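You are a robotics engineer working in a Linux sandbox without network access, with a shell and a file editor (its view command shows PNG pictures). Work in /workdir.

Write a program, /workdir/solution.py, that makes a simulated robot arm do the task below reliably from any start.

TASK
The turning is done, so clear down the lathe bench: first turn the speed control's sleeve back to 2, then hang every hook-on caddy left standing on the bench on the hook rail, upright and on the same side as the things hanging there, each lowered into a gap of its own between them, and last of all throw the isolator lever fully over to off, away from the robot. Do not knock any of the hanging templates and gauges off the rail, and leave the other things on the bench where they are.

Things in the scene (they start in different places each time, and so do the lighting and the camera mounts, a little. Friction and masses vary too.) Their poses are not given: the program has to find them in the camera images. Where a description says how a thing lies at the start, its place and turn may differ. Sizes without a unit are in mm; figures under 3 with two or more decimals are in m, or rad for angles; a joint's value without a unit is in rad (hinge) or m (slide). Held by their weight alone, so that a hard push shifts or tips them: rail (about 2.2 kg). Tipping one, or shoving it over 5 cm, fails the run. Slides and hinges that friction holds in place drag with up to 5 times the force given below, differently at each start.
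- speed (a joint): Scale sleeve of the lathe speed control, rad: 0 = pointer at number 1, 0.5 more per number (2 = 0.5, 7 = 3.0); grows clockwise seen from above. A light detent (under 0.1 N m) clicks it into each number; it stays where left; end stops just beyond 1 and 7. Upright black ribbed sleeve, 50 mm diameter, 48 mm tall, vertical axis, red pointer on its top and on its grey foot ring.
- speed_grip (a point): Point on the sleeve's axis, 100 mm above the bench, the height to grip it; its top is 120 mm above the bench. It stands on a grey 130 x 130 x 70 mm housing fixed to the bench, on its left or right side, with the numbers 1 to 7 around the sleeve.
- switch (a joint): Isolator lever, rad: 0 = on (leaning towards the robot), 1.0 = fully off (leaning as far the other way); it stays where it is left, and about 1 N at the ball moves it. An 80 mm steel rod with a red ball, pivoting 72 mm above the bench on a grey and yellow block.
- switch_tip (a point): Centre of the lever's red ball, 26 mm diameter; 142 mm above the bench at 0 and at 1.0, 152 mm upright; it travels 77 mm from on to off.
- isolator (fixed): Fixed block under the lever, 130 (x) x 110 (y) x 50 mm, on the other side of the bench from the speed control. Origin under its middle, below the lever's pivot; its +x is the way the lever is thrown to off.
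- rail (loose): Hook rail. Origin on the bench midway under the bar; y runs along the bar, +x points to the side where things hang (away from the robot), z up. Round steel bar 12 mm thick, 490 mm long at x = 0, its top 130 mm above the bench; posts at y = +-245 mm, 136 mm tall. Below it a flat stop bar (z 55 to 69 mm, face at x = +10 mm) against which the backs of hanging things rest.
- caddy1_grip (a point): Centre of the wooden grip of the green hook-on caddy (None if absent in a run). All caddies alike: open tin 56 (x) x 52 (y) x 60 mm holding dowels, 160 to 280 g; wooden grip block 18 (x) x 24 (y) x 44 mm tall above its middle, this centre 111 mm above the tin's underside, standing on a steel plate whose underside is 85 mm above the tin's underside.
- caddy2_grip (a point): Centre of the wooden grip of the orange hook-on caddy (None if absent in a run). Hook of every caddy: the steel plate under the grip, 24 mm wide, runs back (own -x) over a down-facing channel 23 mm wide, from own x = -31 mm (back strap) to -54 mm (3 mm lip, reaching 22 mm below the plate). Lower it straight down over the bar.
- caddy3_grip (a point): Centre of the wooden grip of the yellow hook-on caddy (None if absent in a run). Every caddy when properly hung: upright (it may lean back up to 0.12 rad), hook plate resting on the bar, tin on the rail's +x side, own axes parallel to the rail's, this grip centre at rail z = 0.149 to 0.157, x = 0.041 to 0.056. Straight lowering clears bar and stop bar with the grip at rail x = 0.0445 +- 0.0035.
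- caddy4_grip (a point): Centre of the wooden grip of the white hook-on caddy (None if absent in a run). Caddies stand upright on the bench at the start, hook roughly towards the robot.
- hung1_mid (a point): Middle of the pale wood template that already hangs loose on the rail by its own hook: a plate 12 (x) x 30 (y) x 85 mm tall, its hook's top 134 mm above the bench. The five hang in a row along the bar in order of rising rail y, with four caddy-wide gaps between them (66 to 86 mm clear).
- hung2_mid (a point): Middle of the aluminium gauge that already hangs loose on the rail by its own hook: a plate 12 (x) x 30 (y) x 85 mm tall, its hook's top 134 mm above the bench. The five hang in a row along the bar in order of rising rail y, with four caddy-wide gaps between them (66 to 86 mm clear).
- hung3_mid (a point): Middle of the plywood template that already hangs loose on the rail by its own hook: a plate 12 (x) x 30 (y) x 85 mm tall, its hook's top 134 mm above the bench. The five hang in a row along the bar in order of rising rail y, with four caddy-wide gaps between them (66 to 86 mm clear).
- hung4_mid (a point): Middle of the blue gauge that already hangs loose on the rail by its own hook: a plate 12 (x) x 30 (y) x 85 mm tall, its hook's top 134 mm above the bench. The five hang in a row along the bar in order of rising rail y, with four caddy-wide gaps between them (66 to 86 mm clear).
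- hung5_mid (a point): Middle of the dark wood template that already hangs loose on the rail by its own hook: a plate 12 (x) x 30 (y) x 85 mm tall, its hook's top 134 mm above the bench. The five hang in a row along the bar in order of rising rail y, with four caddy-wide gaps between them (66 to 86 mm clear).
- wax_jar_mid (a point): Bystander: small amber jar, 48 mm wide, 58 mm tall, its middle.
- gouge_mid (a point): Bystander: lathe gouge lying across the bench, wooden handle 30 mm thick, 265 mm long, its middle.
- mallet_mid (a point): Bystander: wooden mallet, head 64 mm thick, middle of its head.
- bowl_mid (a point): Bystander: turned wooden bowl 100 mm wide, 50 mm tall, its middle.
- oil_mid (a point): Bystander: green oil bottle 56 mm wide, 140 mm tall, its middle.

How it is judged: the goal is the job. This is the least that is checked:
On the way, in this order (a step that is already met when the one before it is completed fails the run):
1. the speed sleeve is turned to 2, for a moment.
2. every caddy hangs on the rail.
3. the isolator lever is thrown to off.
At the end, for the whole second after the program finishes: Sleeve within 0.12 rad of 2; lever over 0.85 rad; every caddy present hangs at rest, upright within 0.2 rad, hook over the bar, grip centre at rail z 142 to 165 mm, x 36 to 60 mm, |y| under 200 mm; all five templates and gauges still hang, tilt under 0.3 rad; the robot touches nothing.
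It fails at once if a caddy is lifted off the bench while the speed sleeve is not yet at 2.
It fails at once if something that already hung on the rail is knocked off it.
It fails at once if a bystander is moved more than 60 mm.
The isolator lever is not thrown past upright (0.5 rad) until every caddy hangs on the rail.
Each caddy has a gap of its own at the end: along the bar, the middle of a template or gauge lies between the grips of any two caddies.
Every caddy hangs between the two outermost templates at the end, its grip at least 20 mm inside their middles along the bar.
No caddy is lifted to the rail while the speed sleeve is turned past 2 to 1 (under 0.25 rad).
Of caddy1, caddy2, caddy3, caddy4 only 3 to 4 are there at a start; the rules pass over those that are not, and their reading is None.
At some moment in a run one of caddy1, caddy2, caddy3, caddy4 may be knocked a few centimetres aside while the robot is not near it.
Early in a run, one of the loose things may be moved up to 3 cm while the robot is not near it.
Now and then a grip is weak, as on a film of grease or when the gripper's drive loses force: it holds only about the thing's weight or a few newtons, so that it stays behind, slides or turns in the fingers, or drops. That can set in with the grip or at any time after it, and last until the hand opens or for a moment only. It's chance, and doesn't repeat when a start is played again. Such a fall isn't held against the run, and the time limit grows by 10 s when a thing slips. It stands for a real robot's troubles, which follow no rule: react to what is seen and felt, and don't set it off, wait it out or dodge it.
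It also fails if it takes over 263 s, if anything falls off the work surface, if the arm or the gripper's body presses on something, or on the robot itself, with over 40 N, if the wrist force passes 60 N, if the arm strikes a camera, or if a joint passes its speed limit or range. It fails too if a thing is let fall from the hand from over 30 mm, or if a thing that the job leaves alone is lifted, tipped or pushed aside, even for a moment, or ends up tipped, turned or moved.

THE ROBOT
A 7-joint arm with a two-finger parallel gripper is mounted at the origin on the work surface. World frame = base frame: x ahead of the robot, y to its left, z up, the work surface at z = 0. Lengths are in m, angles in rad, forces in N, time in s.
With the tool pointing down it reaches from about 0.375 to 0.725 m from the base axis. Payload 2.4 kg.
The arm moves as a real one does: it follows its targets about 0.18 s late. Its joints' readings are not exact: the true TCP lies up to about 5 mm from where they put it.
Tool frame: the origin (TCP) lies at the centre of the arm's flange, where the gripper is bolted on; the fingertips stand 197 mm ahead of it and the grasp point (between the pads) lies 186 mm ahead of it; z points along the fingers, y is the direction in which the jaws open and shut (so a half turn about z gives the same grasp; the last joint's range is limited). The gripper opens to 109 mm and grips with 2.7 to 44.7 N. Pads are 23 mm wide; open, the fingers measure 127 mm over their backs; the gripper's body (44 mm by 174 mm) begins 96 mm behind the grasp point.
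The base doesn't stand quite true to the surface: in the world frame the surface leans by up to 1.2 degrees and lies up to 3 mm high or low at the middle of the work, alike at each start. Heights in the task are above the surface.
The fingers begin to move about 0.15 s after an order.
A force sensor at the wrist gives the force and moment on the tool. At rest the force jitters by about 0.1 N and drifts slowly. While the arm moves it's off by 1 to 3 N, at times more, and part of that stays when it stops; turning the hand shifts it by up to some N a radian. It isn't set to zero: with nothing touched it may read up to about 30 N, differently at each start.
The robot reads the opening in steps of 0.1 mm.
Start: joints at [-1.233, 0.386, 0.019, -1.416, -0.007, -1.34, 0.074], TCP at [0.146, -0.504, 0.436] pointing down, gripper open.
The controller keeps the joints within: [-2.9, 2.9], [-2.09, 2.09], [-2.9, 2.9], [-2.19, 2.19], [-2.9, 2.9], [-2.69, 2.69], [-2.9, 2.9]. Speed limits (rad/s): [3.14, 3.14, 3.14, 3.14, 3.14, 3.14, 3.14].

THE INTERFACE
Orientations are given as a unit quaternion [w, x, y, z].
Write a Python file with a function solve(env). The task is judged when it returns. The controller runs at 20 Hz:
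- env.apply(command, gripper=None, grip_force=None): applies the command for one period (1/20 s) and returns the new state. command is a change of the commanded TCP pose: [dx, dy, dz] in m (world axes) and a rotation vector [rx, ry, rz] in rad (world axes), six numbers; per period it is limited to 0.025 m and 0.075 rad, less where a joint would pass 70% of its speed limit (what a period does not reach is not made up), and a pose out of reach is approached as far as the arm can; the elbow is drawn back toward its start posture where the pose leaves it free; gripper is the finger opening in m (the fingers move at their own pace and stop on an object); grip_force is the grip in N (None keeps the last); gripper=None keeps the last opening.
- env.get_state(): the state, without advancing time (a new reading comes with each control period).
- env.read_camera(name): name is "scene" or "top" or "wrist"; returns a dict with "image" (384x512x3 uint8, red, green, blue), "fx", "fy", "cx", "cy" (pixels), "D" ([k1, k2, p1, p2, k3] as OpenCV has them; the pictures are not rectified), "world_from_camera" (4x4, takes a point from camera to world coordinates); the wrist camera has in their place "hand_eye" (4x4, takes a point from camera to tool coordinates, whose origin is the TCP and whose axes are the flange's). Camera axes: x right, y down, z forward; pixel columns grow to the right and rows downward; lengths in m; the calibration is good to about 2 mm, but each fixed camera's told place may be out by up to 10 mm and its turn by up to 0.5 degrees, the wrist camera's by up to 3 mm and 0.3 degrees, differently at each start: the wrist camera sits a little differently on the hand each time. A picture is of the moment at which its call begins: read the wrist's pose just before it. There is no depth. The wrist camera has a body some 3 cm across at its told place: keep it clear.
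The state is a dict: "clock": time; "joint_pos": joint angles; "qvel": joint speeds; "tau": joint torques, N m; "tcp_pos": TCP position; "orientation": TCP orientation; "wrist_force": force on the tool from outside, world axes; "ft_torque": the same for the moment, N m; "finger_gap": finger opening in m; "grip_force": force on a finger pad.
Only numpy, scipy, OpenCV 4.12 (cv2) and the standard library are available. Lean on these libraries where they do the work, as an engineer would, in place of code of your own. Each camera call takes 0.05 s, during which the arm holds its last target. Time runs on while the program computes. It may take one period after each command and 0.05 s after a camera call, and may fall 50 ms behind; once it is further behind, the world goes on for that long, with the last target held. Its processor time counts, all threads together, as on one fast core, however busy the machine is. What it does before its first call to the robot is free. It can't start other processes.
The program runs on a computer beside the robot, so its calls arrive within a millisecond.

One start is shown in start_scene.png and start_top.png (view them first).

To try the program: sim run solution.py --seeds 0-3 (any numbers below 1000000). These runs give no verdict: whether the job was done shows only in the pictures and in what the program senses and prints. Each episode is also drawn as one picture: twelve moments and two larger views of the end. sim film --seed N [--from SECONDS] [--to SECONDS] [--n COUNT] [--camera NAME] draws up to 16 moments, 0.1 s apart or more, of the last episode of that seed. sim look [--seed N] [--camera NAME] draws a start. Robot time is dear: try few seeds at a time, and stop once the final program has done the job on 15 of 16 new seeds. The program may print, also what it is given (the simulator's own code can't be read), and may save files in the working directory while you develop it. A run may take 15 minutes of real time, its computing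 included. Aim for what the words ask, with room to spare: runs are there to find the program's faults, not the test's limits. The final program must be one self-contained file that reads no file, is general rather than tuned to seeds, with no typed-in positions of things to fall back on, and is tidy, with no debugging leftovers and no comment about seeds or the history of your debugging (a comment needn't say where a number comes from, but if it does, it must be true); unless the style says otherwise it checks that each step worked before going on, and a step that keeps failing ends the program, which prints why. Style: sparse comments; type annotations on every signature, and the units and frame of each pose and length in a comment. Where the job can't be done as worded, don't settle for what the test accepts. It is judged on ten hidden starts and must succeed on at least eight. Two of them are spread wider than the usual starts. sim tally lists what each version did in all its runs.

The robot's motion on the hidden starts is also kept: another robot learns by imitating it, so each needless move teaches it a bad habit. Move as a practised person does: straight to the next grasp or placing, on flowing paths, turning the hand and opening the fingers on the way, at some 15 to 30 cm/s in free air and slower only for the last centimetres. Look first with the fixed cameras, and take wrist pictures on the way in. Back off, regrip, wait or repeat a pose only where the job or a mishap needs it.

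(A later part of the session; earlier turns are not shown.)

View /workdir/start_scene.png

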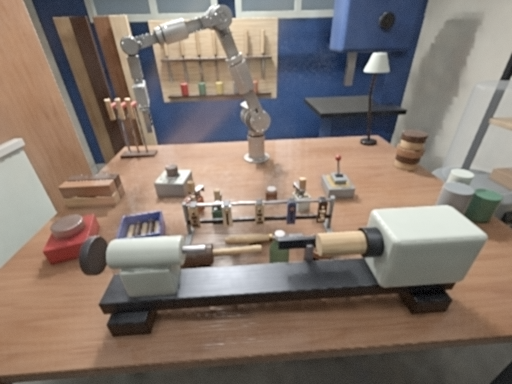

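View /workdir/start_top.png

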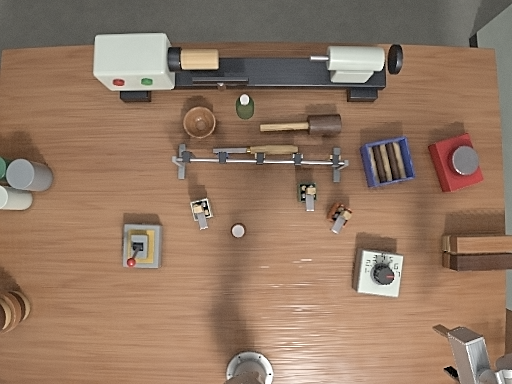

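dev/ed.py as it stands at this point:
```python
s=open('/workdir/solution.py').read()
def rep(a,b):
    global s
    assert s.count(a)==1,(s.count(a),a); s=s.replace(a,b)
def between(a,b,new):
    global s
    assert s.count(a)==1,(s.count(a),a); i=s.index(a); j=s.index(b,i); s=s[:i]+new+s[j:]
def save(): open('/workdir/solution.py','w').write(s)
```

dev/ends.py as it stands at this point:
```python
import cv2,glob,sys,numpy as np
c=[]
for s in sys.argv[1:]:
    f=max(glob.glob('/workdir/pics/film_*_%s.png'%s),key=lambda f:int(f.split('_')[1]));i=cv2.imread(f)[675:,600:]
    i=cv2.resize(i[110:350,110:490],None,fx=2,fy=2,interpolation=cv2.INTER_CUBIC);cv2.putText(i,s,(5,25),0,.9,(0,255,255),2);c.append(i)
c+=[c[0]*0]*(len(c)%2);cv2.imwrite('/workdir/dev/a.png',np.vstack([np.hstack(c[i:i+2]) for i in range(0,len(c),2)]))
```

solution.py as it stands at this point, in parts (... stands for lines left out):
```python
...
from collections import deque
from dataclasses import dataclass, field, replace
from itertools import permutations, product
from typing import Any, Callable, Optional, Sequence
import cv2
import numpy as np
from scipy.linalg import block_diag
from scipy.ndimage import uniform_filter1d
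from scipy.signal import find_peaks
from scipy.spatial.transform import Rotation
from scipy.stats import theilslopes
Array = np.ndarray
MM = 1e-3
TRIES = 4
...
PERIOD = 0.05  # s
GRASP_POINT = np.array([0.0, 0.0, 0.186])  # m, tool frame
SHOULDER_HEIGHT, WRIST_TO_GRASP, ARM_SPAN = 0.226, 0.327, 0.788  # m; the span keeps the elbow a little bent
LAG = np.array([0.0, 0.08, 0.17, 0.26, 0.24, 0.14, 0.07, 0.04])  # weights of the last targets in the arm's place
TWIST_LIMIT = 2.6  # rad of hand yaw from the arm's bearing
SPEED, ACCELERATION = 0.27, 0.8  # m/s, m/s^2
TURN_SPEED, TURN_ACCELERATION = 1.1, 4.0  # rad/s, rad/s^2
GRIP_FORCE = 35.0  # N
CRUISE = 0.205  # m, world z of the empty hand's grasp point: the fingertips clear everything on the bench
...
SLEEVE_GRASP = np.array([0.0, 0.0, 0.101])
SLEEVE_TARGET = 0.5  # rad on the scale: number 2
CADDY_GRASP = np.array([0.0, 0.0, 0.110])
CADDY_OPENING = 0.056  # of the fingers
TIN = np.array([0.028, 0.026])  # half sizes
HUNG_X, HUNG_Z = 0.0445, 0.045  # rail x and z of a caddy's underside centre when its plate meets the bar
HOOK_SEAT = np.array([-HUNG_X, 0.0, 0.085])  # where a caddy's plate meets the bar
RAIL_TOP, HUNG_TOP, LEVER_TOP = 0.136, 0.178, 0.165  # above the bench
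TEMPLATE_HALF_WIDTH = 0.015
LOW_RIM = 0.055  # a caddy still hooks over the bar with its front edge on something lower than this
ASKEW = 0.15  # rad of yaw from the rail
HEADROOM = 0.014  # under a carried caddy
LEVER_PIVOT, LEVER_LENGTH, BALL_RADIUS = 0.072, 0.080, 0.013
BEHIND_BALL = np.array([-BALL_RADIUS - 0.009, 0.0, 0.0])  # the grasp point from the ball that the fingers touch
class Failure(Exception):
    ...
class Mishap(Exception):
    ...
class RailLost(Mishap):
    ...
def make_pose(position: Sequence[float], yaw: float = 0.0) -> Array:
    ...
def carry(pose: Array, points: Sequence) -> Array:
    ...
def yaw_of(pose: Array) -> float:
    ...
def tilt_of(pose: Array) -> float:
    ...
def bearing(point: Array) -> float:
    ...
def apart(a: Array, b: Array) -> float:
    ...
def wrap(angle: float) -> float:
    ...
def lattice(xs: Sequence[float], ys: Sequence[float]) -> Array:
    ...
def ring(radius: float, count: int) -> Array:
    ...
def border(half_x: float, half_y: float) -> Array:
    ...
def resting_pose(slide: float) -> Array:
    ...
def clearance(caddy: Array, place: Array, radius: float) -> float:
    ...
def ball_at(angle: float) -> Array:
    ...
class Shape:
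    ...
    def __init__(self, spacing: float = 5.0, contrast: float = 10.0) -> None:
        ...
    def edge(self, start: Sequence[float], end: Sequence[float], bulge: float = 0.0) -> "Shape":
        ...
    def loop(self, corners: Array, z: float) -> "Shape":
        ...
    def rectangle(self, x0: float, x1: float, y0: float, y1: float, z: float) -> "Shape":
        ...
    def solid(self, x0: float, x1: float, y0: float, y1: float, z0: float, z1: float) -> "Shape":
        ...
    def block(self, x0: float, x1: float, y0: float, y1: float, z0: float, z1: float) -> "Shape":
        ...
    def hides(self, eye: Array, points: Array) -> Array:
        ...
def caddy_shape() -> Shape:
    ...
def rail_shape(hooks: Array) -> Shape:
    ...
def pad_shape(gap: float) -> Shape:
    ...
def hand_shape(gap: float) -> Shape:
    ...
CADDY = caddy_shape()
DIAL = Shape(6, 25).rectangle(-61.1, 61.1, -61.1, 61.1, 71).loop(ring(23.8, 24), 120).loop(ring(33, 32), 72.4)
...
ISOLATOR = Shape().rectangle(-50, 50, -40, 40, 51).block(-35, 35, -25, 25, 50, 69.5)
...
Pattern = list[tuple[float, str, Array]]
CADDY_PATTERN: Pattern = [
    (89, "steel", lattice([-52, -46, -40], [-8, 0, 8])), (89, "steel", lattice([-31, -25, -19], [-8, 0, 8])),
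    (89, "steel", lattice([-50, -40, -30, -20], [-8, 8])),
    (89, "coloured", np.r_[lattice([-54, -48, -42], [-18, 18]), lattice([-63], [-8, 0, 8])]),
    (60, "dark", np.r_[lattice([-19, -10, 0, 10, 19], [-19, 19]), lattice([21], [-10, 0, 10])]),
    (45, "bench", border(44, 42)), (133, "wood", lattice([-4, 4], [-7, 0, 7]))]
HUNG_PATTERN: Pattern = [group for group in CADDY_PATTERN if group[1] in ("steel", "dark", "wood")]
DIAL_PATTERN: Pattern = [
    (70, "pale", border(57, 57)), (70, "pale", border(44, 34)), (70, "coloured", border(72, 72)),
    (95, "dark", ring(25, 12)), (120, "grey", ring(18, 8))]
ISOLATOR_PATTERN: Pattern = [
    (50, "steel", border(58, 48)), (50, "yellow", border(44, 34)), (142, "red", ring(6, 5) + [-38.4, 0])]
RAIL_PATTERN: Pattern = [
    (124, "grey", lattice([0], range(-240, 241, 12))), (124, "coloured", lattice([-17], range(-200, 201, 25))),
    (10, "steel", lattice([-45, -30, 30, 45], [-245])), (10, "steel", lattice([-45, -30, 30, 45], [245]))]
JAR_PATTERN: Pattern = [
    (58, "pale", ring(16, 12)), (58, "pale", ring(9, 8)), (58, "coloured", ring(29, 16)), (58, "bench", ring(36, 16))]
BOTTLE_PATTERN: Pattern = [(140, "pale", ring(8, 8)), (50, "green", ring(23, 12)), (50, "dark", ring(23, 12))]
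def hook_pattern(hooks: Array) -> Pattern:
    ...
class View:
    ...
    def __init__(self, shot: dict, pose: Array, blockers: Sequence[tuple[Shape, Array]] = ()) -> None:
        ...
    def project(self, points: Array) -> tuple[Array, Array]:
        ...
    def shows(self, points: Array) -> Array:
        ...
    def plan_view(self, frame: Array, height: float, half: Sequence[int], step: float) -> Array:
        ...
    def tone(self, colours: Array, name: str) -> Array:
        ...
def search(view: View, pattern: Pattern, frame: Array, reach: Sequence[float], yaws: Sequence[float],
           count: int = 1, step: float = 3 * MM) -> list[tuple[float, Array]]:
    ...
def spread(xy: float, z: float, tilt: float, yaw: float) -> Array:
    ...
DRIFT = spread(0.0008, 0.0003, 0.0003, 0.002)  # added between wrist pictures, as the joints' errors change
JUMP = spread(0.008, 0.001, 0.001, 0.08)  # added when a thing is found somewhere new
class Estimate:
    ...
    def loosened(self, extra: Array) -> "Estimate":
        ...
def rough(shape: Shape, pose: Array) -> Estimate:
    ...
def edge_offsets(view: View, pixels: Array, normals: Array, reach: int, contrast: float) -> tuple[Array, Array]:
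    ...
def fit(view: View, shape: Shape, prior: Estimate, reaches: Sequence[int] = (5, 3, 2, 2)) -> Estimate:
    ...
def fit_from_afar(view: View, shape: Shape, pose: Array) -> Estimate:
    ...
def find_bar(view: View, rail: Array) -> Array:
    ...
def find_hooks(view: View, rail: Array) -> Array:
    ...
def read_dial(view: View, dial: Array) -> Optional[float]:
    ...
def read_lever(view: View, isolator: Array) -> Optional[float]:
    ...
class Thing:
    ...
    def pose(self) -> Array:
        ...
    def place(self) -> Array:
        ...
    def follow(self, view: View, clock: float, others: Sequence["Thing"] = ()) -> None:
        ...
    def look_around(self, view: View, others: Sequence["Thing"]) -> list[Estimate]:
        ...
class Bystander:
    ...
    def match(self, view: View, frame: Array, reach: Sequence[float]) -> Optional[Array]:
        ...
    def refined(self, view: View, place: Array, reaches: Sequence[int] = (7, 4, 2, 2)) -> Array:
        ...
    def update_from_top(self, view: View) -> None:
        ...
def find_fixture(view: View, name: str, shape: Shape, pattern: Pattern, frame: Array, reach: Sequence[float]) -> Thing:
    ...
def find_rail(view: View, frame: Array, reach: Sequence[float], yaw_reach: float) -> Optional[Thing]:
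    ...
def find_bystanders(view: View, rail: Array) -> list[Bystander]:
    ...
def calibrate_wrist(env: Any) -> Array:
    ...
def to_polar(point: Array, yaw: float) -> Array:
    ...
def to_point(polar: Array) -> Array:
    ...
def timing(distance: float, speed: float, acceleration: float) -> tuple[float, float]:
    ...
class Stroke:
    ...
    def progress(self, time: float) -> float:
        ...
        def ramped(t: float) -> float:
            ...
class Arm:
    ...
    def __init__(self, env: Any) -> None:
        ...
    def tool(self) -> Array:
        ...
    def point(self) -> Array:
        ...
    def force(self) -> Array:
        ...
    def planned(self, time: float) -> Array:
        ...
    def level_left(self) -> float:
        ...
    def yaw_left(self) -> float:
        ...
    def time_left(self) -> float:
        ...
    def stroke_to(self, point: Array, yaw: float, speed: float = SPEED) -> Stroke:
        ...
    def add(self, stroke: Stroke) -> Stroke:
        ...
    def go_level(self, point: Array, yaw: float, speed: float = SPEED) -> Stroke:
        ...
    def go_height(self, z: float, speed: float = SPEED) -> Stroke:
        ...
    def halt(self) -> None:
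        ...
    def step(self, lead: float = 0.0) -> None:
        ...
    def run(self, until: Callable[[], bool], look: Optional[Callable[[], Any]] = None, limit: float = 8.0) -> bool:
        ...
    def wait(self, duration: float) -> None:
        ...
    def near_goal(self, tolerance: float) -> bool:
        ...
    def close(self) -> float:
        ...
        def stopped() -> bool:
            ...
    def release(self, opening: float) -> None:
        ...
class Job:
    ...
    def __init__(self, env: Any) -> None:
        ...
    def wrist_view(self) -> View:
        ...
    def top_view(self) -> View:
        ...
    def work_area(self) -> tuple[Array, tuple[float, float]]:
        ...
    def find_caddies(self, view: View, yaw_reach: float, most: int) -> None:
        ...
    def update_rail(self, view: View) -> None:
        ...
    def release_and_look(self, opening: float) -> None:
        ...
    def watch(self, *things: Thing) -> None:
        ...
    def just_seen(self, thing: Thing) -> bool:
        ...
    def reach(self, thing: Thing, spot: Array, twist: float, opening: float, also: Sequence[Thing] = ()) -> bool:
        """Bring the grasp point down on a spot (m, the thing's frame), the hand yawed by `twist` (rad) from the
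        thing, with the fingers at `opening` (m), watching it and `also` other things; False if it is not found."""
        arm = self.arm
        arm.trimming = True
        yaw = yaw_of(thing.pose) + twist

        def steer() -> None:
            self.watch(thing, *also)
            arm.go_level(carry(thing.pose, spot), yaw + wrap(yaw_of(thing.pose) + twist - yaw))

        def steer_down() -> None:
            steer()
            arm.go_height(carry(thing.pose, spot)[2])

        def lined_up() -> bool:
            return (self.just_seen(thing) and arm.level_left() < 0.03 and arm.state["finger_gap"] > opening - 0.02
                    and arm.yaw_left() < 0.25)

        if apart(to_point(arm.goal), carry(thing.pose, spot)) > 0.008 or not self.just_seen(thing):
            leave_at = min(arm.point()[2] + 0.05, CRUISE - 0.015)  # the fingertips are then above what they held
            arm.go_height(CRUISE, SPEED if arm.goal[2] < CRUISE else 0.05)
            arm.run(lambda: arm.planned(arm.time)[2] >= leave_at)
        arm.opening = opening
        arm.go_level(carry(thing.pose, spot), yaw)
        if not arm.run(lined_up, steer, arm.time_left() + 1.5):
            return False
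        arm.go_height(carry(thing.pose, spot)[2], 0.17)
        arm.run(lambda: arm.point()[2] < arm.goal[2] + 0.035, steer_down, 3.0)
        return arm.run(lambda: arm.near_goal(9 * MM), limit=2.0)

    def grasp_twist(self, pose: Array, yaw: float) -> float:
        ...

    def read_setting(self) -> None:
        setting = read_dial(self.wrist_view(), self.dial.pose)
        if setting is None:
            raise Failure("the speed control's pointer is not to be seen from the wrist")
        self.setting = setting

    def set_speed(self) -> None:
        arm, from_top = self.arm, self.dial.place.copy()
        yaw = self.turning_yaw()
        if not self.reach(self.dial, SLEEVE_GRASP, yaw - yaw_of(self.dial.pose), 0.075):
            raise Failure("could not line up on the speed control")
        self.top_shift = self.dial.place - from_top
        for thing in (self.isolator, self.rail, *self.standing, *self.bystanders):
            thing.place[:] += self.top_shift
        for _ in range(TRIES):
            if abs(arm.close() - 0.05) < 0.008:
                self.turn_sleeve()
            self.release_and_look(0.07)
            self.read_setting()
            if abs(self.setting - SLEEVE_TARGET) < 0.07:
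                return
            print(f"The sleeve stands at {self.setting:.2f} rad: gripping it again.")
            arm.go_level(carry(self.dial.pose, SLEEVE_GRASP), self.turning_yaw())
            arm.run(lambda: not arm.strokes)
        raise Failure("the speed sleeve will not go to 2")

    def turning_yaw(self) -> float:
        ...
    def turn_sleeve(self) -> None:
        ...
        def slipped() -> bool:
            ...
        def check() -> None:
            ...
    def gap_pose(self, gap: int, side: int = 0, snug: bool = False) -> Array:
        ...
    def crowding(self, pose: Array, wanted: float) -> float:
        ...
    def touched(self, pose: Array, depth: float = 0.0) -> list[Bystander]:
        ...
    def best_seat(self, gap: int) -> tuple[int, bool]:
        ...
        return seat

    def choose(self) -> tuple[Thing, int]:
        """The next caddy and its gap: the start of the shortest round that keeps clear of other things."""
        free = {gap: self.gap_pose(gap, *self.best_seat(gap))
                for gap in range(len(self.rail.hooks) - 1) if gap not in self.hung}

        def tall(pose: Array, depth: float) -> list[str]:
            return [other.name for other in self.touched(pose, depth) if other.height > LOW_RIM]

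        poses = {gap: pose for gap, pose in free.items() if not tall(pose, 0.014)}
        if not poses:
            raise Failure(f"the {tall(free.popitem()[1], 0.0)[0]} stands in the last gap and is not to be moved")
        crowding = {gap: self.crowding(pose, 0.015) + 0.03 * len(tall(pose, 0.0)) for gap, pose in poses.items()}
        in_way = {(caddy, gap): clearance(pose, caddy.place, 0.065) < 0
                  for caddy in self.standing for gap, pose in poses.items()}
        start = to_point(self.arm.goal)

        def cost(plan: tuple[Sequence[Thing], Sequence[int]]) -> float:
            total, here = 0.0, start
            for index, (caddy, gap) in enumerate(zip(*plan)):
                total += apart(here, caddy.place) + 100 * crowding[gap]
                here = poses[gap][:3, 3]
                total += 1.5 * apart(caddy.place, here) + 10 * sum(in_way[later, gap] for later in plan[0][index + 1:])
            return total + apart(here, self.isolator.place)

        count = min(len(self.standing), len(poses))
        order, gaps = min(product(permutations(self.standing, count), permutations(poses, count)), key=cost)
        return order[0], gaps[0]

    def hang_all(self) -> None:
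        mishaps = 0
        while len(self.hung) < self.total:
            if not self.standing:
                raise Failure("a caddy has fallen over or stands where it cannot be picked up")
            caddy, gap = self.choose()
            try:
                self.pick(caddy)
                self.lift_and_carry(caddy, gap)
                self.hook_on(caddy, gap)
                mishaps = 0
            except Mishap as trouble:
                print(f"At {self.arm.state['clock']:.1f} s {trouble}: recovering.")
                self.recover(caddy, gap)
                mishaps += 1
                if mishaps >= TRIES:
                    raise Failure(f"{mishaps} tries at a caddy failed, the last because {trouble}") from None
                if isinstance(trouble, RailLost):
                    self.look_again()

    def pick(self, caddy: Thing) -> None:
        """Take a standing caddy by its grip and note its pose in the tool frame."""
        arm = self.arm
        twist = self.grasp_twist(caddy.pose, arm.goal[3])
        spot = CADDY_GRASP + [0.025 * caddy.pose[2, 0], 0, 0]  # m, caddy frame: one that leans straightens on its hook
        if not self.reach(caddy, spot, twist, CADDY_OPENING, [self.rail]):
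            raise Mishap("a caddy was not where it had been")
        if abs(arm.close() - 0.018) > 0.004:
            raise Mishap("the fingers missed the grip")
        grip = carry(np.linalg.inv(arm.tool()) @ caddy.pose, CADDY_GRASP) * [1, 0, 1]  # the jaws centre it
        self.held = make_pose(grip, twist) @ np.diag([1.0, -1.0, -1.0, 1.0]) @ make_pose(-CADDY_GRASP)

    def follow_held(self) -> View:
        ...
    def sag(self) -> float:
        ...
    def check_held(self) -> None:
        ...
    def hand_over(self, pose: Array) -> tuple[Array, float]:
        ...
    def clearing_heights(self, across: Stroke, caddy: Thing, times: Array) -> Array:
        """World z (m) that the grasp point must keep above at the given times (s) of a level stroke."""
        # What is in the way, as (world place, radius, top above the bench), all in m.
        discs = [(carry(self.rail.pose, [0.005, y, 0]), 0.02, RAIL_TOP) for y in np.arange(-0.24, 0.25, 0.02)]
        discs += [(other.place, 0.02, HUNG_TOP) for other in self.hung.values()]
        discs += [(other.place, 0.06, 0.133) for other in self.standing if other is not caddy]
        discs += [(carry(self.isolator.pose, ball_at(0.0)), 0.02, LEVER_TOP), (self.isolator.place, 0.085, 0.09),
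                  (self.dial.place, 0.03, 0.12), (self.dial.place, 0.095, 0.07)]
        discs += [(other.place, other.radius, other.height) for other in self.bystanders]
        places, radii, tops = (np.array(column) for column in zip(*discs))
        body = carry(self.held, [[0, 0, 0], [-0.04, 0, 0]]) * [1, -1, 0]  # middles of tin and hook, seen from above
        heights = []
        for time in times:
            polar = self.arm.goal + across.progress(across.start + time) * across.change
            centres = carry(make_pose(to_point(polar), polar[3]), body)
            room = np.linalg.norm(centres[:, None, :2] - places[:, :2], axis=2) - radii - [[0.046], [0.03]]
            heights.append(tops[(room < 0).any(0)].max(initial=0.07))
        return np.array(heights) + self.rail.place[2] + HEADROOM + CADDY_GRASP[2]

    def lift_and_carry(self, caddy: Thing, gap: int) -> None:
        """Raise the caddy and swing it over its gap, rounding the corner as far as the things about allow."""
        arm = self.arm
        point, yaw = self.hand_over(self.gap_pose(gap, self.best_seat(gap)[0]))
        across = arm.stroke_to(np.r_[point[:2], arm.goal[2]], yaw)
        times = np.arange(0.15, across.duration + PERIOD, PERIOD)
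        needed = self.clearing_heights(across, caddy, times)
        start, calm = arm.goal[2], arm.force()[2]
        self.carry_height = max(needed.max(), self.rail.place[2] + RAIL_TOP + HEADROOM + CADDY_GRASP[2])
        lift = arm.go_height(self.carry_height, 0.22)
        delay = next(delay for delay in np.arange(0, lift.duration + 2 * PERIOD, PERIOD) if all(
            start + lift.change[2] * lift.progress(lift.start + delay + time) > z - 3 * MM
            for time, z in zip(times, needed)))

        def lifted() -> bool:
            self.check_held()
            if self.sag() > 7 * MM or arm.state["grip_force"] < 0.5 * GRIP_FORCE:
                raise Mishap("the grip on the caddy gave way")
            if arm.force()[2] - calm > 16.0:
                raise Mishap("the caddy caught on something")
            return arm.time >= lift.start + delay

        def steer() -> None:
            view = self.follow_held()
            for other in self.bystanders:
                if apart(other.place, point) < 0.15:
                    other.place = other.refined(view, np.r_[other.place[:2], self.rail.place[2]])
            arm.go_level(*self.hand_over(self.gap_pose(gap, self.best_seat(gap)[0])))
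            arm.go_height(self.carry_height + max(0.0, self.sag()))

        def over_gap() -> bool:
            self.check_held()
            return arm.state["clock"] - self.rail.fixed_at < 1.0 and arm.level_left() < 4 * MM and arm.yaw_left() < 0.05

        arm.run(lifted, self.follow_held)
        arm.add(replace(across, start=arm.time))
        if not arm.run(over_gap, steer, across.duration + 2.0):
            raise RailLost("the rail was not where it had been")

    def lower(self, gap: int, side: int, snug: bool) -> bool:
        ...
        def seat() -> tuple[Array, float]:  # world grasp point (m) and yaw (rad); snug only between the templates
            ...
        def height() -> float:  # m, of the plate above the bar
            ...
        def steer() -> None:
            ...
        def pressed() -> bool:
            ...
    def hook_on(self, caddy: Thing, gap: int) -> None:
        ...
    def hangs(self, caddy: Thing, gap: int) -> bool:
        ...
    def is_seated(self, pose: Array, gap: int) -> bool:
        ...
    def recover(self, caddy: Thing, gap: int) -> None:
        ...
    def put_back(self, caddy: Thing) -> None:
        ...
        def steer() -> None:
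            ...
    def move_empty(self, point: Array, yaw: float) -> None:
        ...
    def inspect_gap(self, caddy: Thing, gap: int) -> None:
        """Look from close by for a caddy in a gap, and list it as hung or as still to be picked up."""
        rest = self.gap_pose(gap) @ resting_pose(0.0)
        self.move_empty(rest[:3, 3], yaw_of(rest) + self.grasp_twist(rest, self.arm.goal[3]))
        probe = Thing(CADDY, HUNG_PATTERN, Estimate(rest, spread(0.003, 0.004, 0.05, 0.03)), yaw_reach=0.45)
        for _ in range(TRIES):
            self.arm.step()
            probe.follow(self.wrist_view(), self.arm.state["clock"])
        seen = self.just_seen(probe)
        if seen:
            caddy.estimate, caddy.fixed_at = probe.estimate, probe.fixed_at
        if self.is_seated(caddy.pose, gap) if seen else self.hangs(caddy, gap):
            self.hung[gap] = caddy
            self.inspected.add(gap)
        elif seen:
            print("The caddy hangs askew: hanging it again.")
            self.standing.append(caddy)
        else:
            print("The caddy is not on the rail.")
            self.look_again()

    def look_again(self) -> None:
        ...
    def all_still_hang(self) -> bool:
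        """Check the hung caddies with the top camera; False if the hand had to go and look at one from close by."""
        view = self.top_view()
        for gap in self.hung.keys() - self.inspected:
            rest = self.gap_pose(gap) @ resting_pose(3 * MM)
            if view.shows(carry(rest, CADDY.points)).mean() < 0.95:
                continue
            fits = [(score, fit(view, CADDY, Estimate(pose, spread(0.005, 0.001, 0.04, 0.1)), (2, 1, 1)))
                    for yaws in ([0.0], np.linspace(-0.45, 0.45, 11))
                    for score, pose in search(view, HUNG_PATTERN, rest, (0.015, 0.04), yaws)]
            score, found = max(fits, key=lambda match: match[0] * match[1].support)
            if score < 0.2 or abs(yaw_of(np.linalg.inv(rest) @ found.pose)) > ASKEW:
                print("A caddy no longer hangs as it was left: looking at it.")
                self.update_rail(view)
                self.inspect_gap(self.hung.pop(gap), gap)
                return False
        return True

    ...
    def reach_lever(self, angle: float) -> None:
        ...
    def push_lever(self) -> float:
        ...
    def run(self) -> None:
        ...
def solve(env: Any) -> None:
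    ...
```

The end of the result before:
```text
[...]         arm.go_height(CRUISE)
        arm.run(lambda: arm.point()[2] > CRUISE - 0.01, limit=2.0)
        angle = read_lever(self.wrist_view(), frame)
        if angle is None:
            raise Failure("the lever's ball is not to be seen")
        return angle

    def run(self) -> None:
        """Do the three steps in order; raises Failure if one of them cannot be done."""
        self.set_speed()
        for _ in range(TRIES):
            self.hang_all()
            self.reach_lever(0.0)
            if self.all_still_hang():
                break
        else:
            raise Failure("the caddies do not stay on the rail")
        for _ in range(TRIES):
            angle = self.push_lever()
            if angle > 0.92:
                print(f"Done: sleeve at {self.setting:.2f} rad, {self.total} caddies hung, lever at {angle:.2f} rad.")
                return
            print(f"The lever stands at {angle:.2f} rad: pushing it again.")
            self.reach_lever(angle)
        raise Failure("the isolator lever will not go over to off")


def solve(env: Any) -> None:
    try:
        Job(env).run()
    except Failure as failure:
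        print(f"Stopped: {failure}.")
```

```bash
cd /workdir/dev; python - <<'E'
from ed import *
rep('TRIES = 4','TRIES = 6')
rep('''        for _ in range(TRIES):
            self.arm.step()''','''        for _ in range(4):
            self.arm.step()''')
rep('def tall(pose: Array, depth: float) -> list[str]:\n','def tall(pose: Array, depth: float) -> list[str]:  # world pose, m\n')
rep('# the fingertips are then above what they held','# m, world z: the fingertips clear what they held')
rep('''    def set_speed(self) -> None:
        arm, from_top = self.arm, self.dial.place.copy()
''','''    def set_speed(self) -> None:
        """Grip the sleeve and turn it until its pointer reads 2."""
        arm, from_top = self.arm, self.dial.place.copy()  # m, world
''')
rep('''    def hang_all(self) -> None:
''','''    def hang_all(self) -> None:
        """Hang the caddies one by one, recovering from mishaps."""
''')
rep('''        rest = self.gap_pose(gap) @ resting_pose(0.0)
''','''        rest = self.gap_pose(gap) @ resting_pose(0.0)  # world
''')
rep('''            rest = self.gap_pose(gap) @ resting_pose(3 * MM)
''','''            rest = self.gap_pose(gap) @ resting_pose(3 * MM)  # world
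''')
rep('''        start, calm = arm.goal[2], arm.force()[2]
''','''        start, calm = arm.goal[2], arm.force()[2]  # m in world z, N along the fingers
''')
rep('''        start = to_point(self.arm.goal)
''','''        start = to_point(self.arm.goal)  # m, world
''')
rep('''# middles of tin and hook, seen from above''','''# m from the hand: middles of tin and hook''')
rep('''        if self.is_seated(caddy.pose, gap) if seen else self.hangs(caddy, gap):
''','''        seated = self.is_seated(caddy.pose, gap) if seen else self.hangs(caddy, gap)
        if seated:
''')
rep('''[1, 0, 1]  # the jaws centre it''','''[1, 0, 1]  # m, tool frame, centred''')
save()
E
cd ..; awk 'length>120' solution.py; sim run solution.py --seeds 204-207; sim tally | tail -1; python dev/ends.py 204 205 206 207
```

View /workdir/dev/a.png

```text
seed 204: ran (31.67 s, 0.17 s of it while the program computed)
  peaks (forces smoothed over 0.04 s; joint_speed as a share of its limit): {'wrist_N': 13.62, 'joint_speed': 0.51}
  printed:
    Done: sleeve at 0.51 rad, 3 caddies hung, lever at 1.02 rad.
seed 205: ran (37.96 s, 0.21 s of it while the program computed)
  peaks (forces smoothed over 0.04 s; joint_speed as a share of its limit): {'wrist_N': 13.51, 'joint_speed': 0.47}
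  printed:
    Done: sleeve at 0.50 rad, 4 caddies hung, lever at 1.01 rad.
seed 206: ran (39.88 s, 0.17 s of it while the program computed)
  peaks (forces smoothed over 0.04 s; joint_speed as a share of its limit): {'wrist_N': 11.14, 'joint_speed': 0.54}
  printed:
    Done: sleeve at 0.50 rad, 4 caddies hung, lever at 1.01 rad.
seed 207: ran (28.5 s, 0.2 s of it while the program computed)
  peaks (forces smoothed over 0.04 s; joint_speed as a share of its limit): {'wrist_N': 14.33, 'joint_speed': 0.36}
  printed:
    Done: sleeve at 0.50 rad, 3 caddies hung, lever at 1.02 rad.
seed 204 drawn, picture: /workdir/pics/film_35_204.png
seed 205 drawn, picture: /workdir/pics/film_35_205.png
seed 206 drawn, picture: /workdir/pics/film_35_206.png
seed 207 drawn, picture: /workdir/pics/film_35_207.png
4 run
version 13, solution.py as it stands: 4 runs, on seeds 204-207; peak wrist force 14 N, highest fall 0 mm, largest shift of a thing to be left alone 0 mm
```

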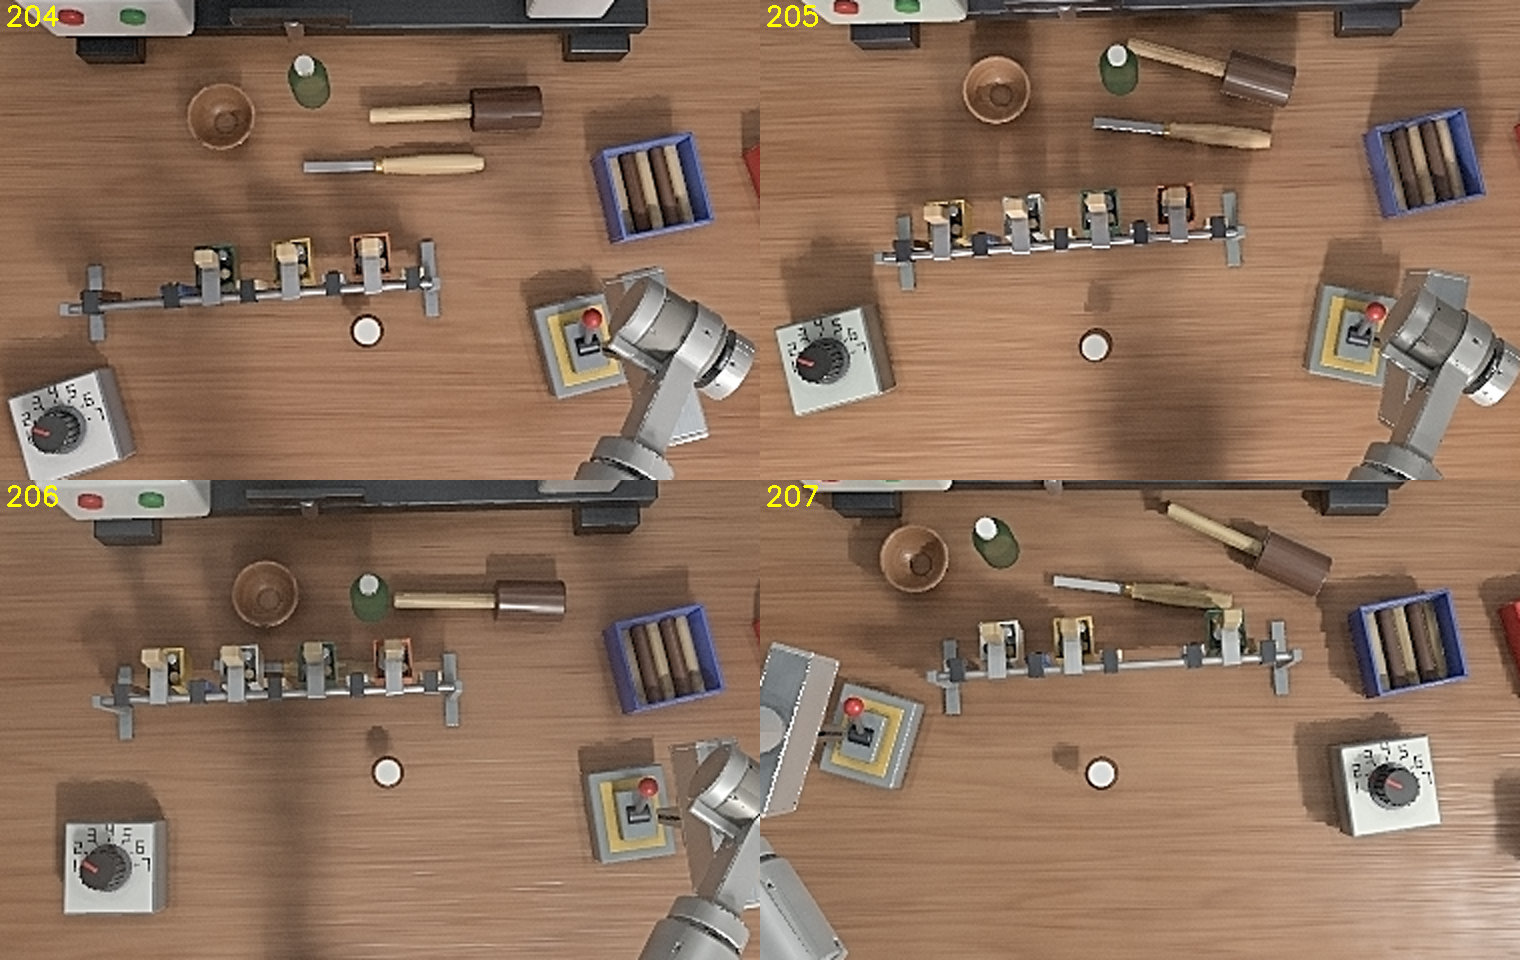

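```bash
cd /workdir; sim run solution.py --seeds 208-211; sim tally | tail -1; python dev/ends.py 208 209 210 211
```

View /workdir/dev/a.png

```text
seed 208: ran (33.02 s, 0.23 s of it while the program computed)
  peaks (forces smoothed over 0.04 s; joint_speed as a share of its limit): {'wrist_N': 14.06, 'joint_speed': 0.41}
  printed:
    Done: sleeve at 0.50 rad, 3 caddies hung, lever at 1.01 rad.
seed 209: ran (36.78 s, 0.18 s of it while the program computed)
  peaks (forces smoothed over 0.04 s; joint_speed as a share of its limit): {'wrist_N': 12.84, 'joint_speed': 0.51}
  printed:
    Done: sleeve at 0.49 rad, 4 caddies hung, lever at 1.00 rad.
seed 210: ran (32.57 s, 0.17 s of it while the program computed)
  peaks (forces smoothed over 0.04 s; joint_speed as a share of its limit): {'wrist_N': 12.4, 'joint_speed': 0.36}
  printed:
    Done: sleeve at 0.50 rad, 3 caddies hung, lever at 1.01 rad.
seed 211: ran (35.11 s, 0.16 s of it while the program computed)
  peaks (forces smoothed over 0.04 s; joint_speed as a share of its limit): {'wrist_N': 15.03, 'joint_speed': 0.47}
  printed:
    Done: sleeve at 0.52 rad, 4 caddies hung, lever at 1.02 rad.
seed 208 drawn, picture: /workdir/pics/film_39_208.png
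seed 209 drawn, picture: /workdir/pics/film_39_209.png
seed 210 drawn, picture: /workdir/pics/film_39_210.png
seed 211 drawn, picture: /workdir/pics/film_39_211.png
4 run
version 13, solution.py as it stands: 8 runs, on seeds 204-211; peak wrist force 15 N, highest fall 0 mm, largest shift of a thing to be left alone 6 mm
```

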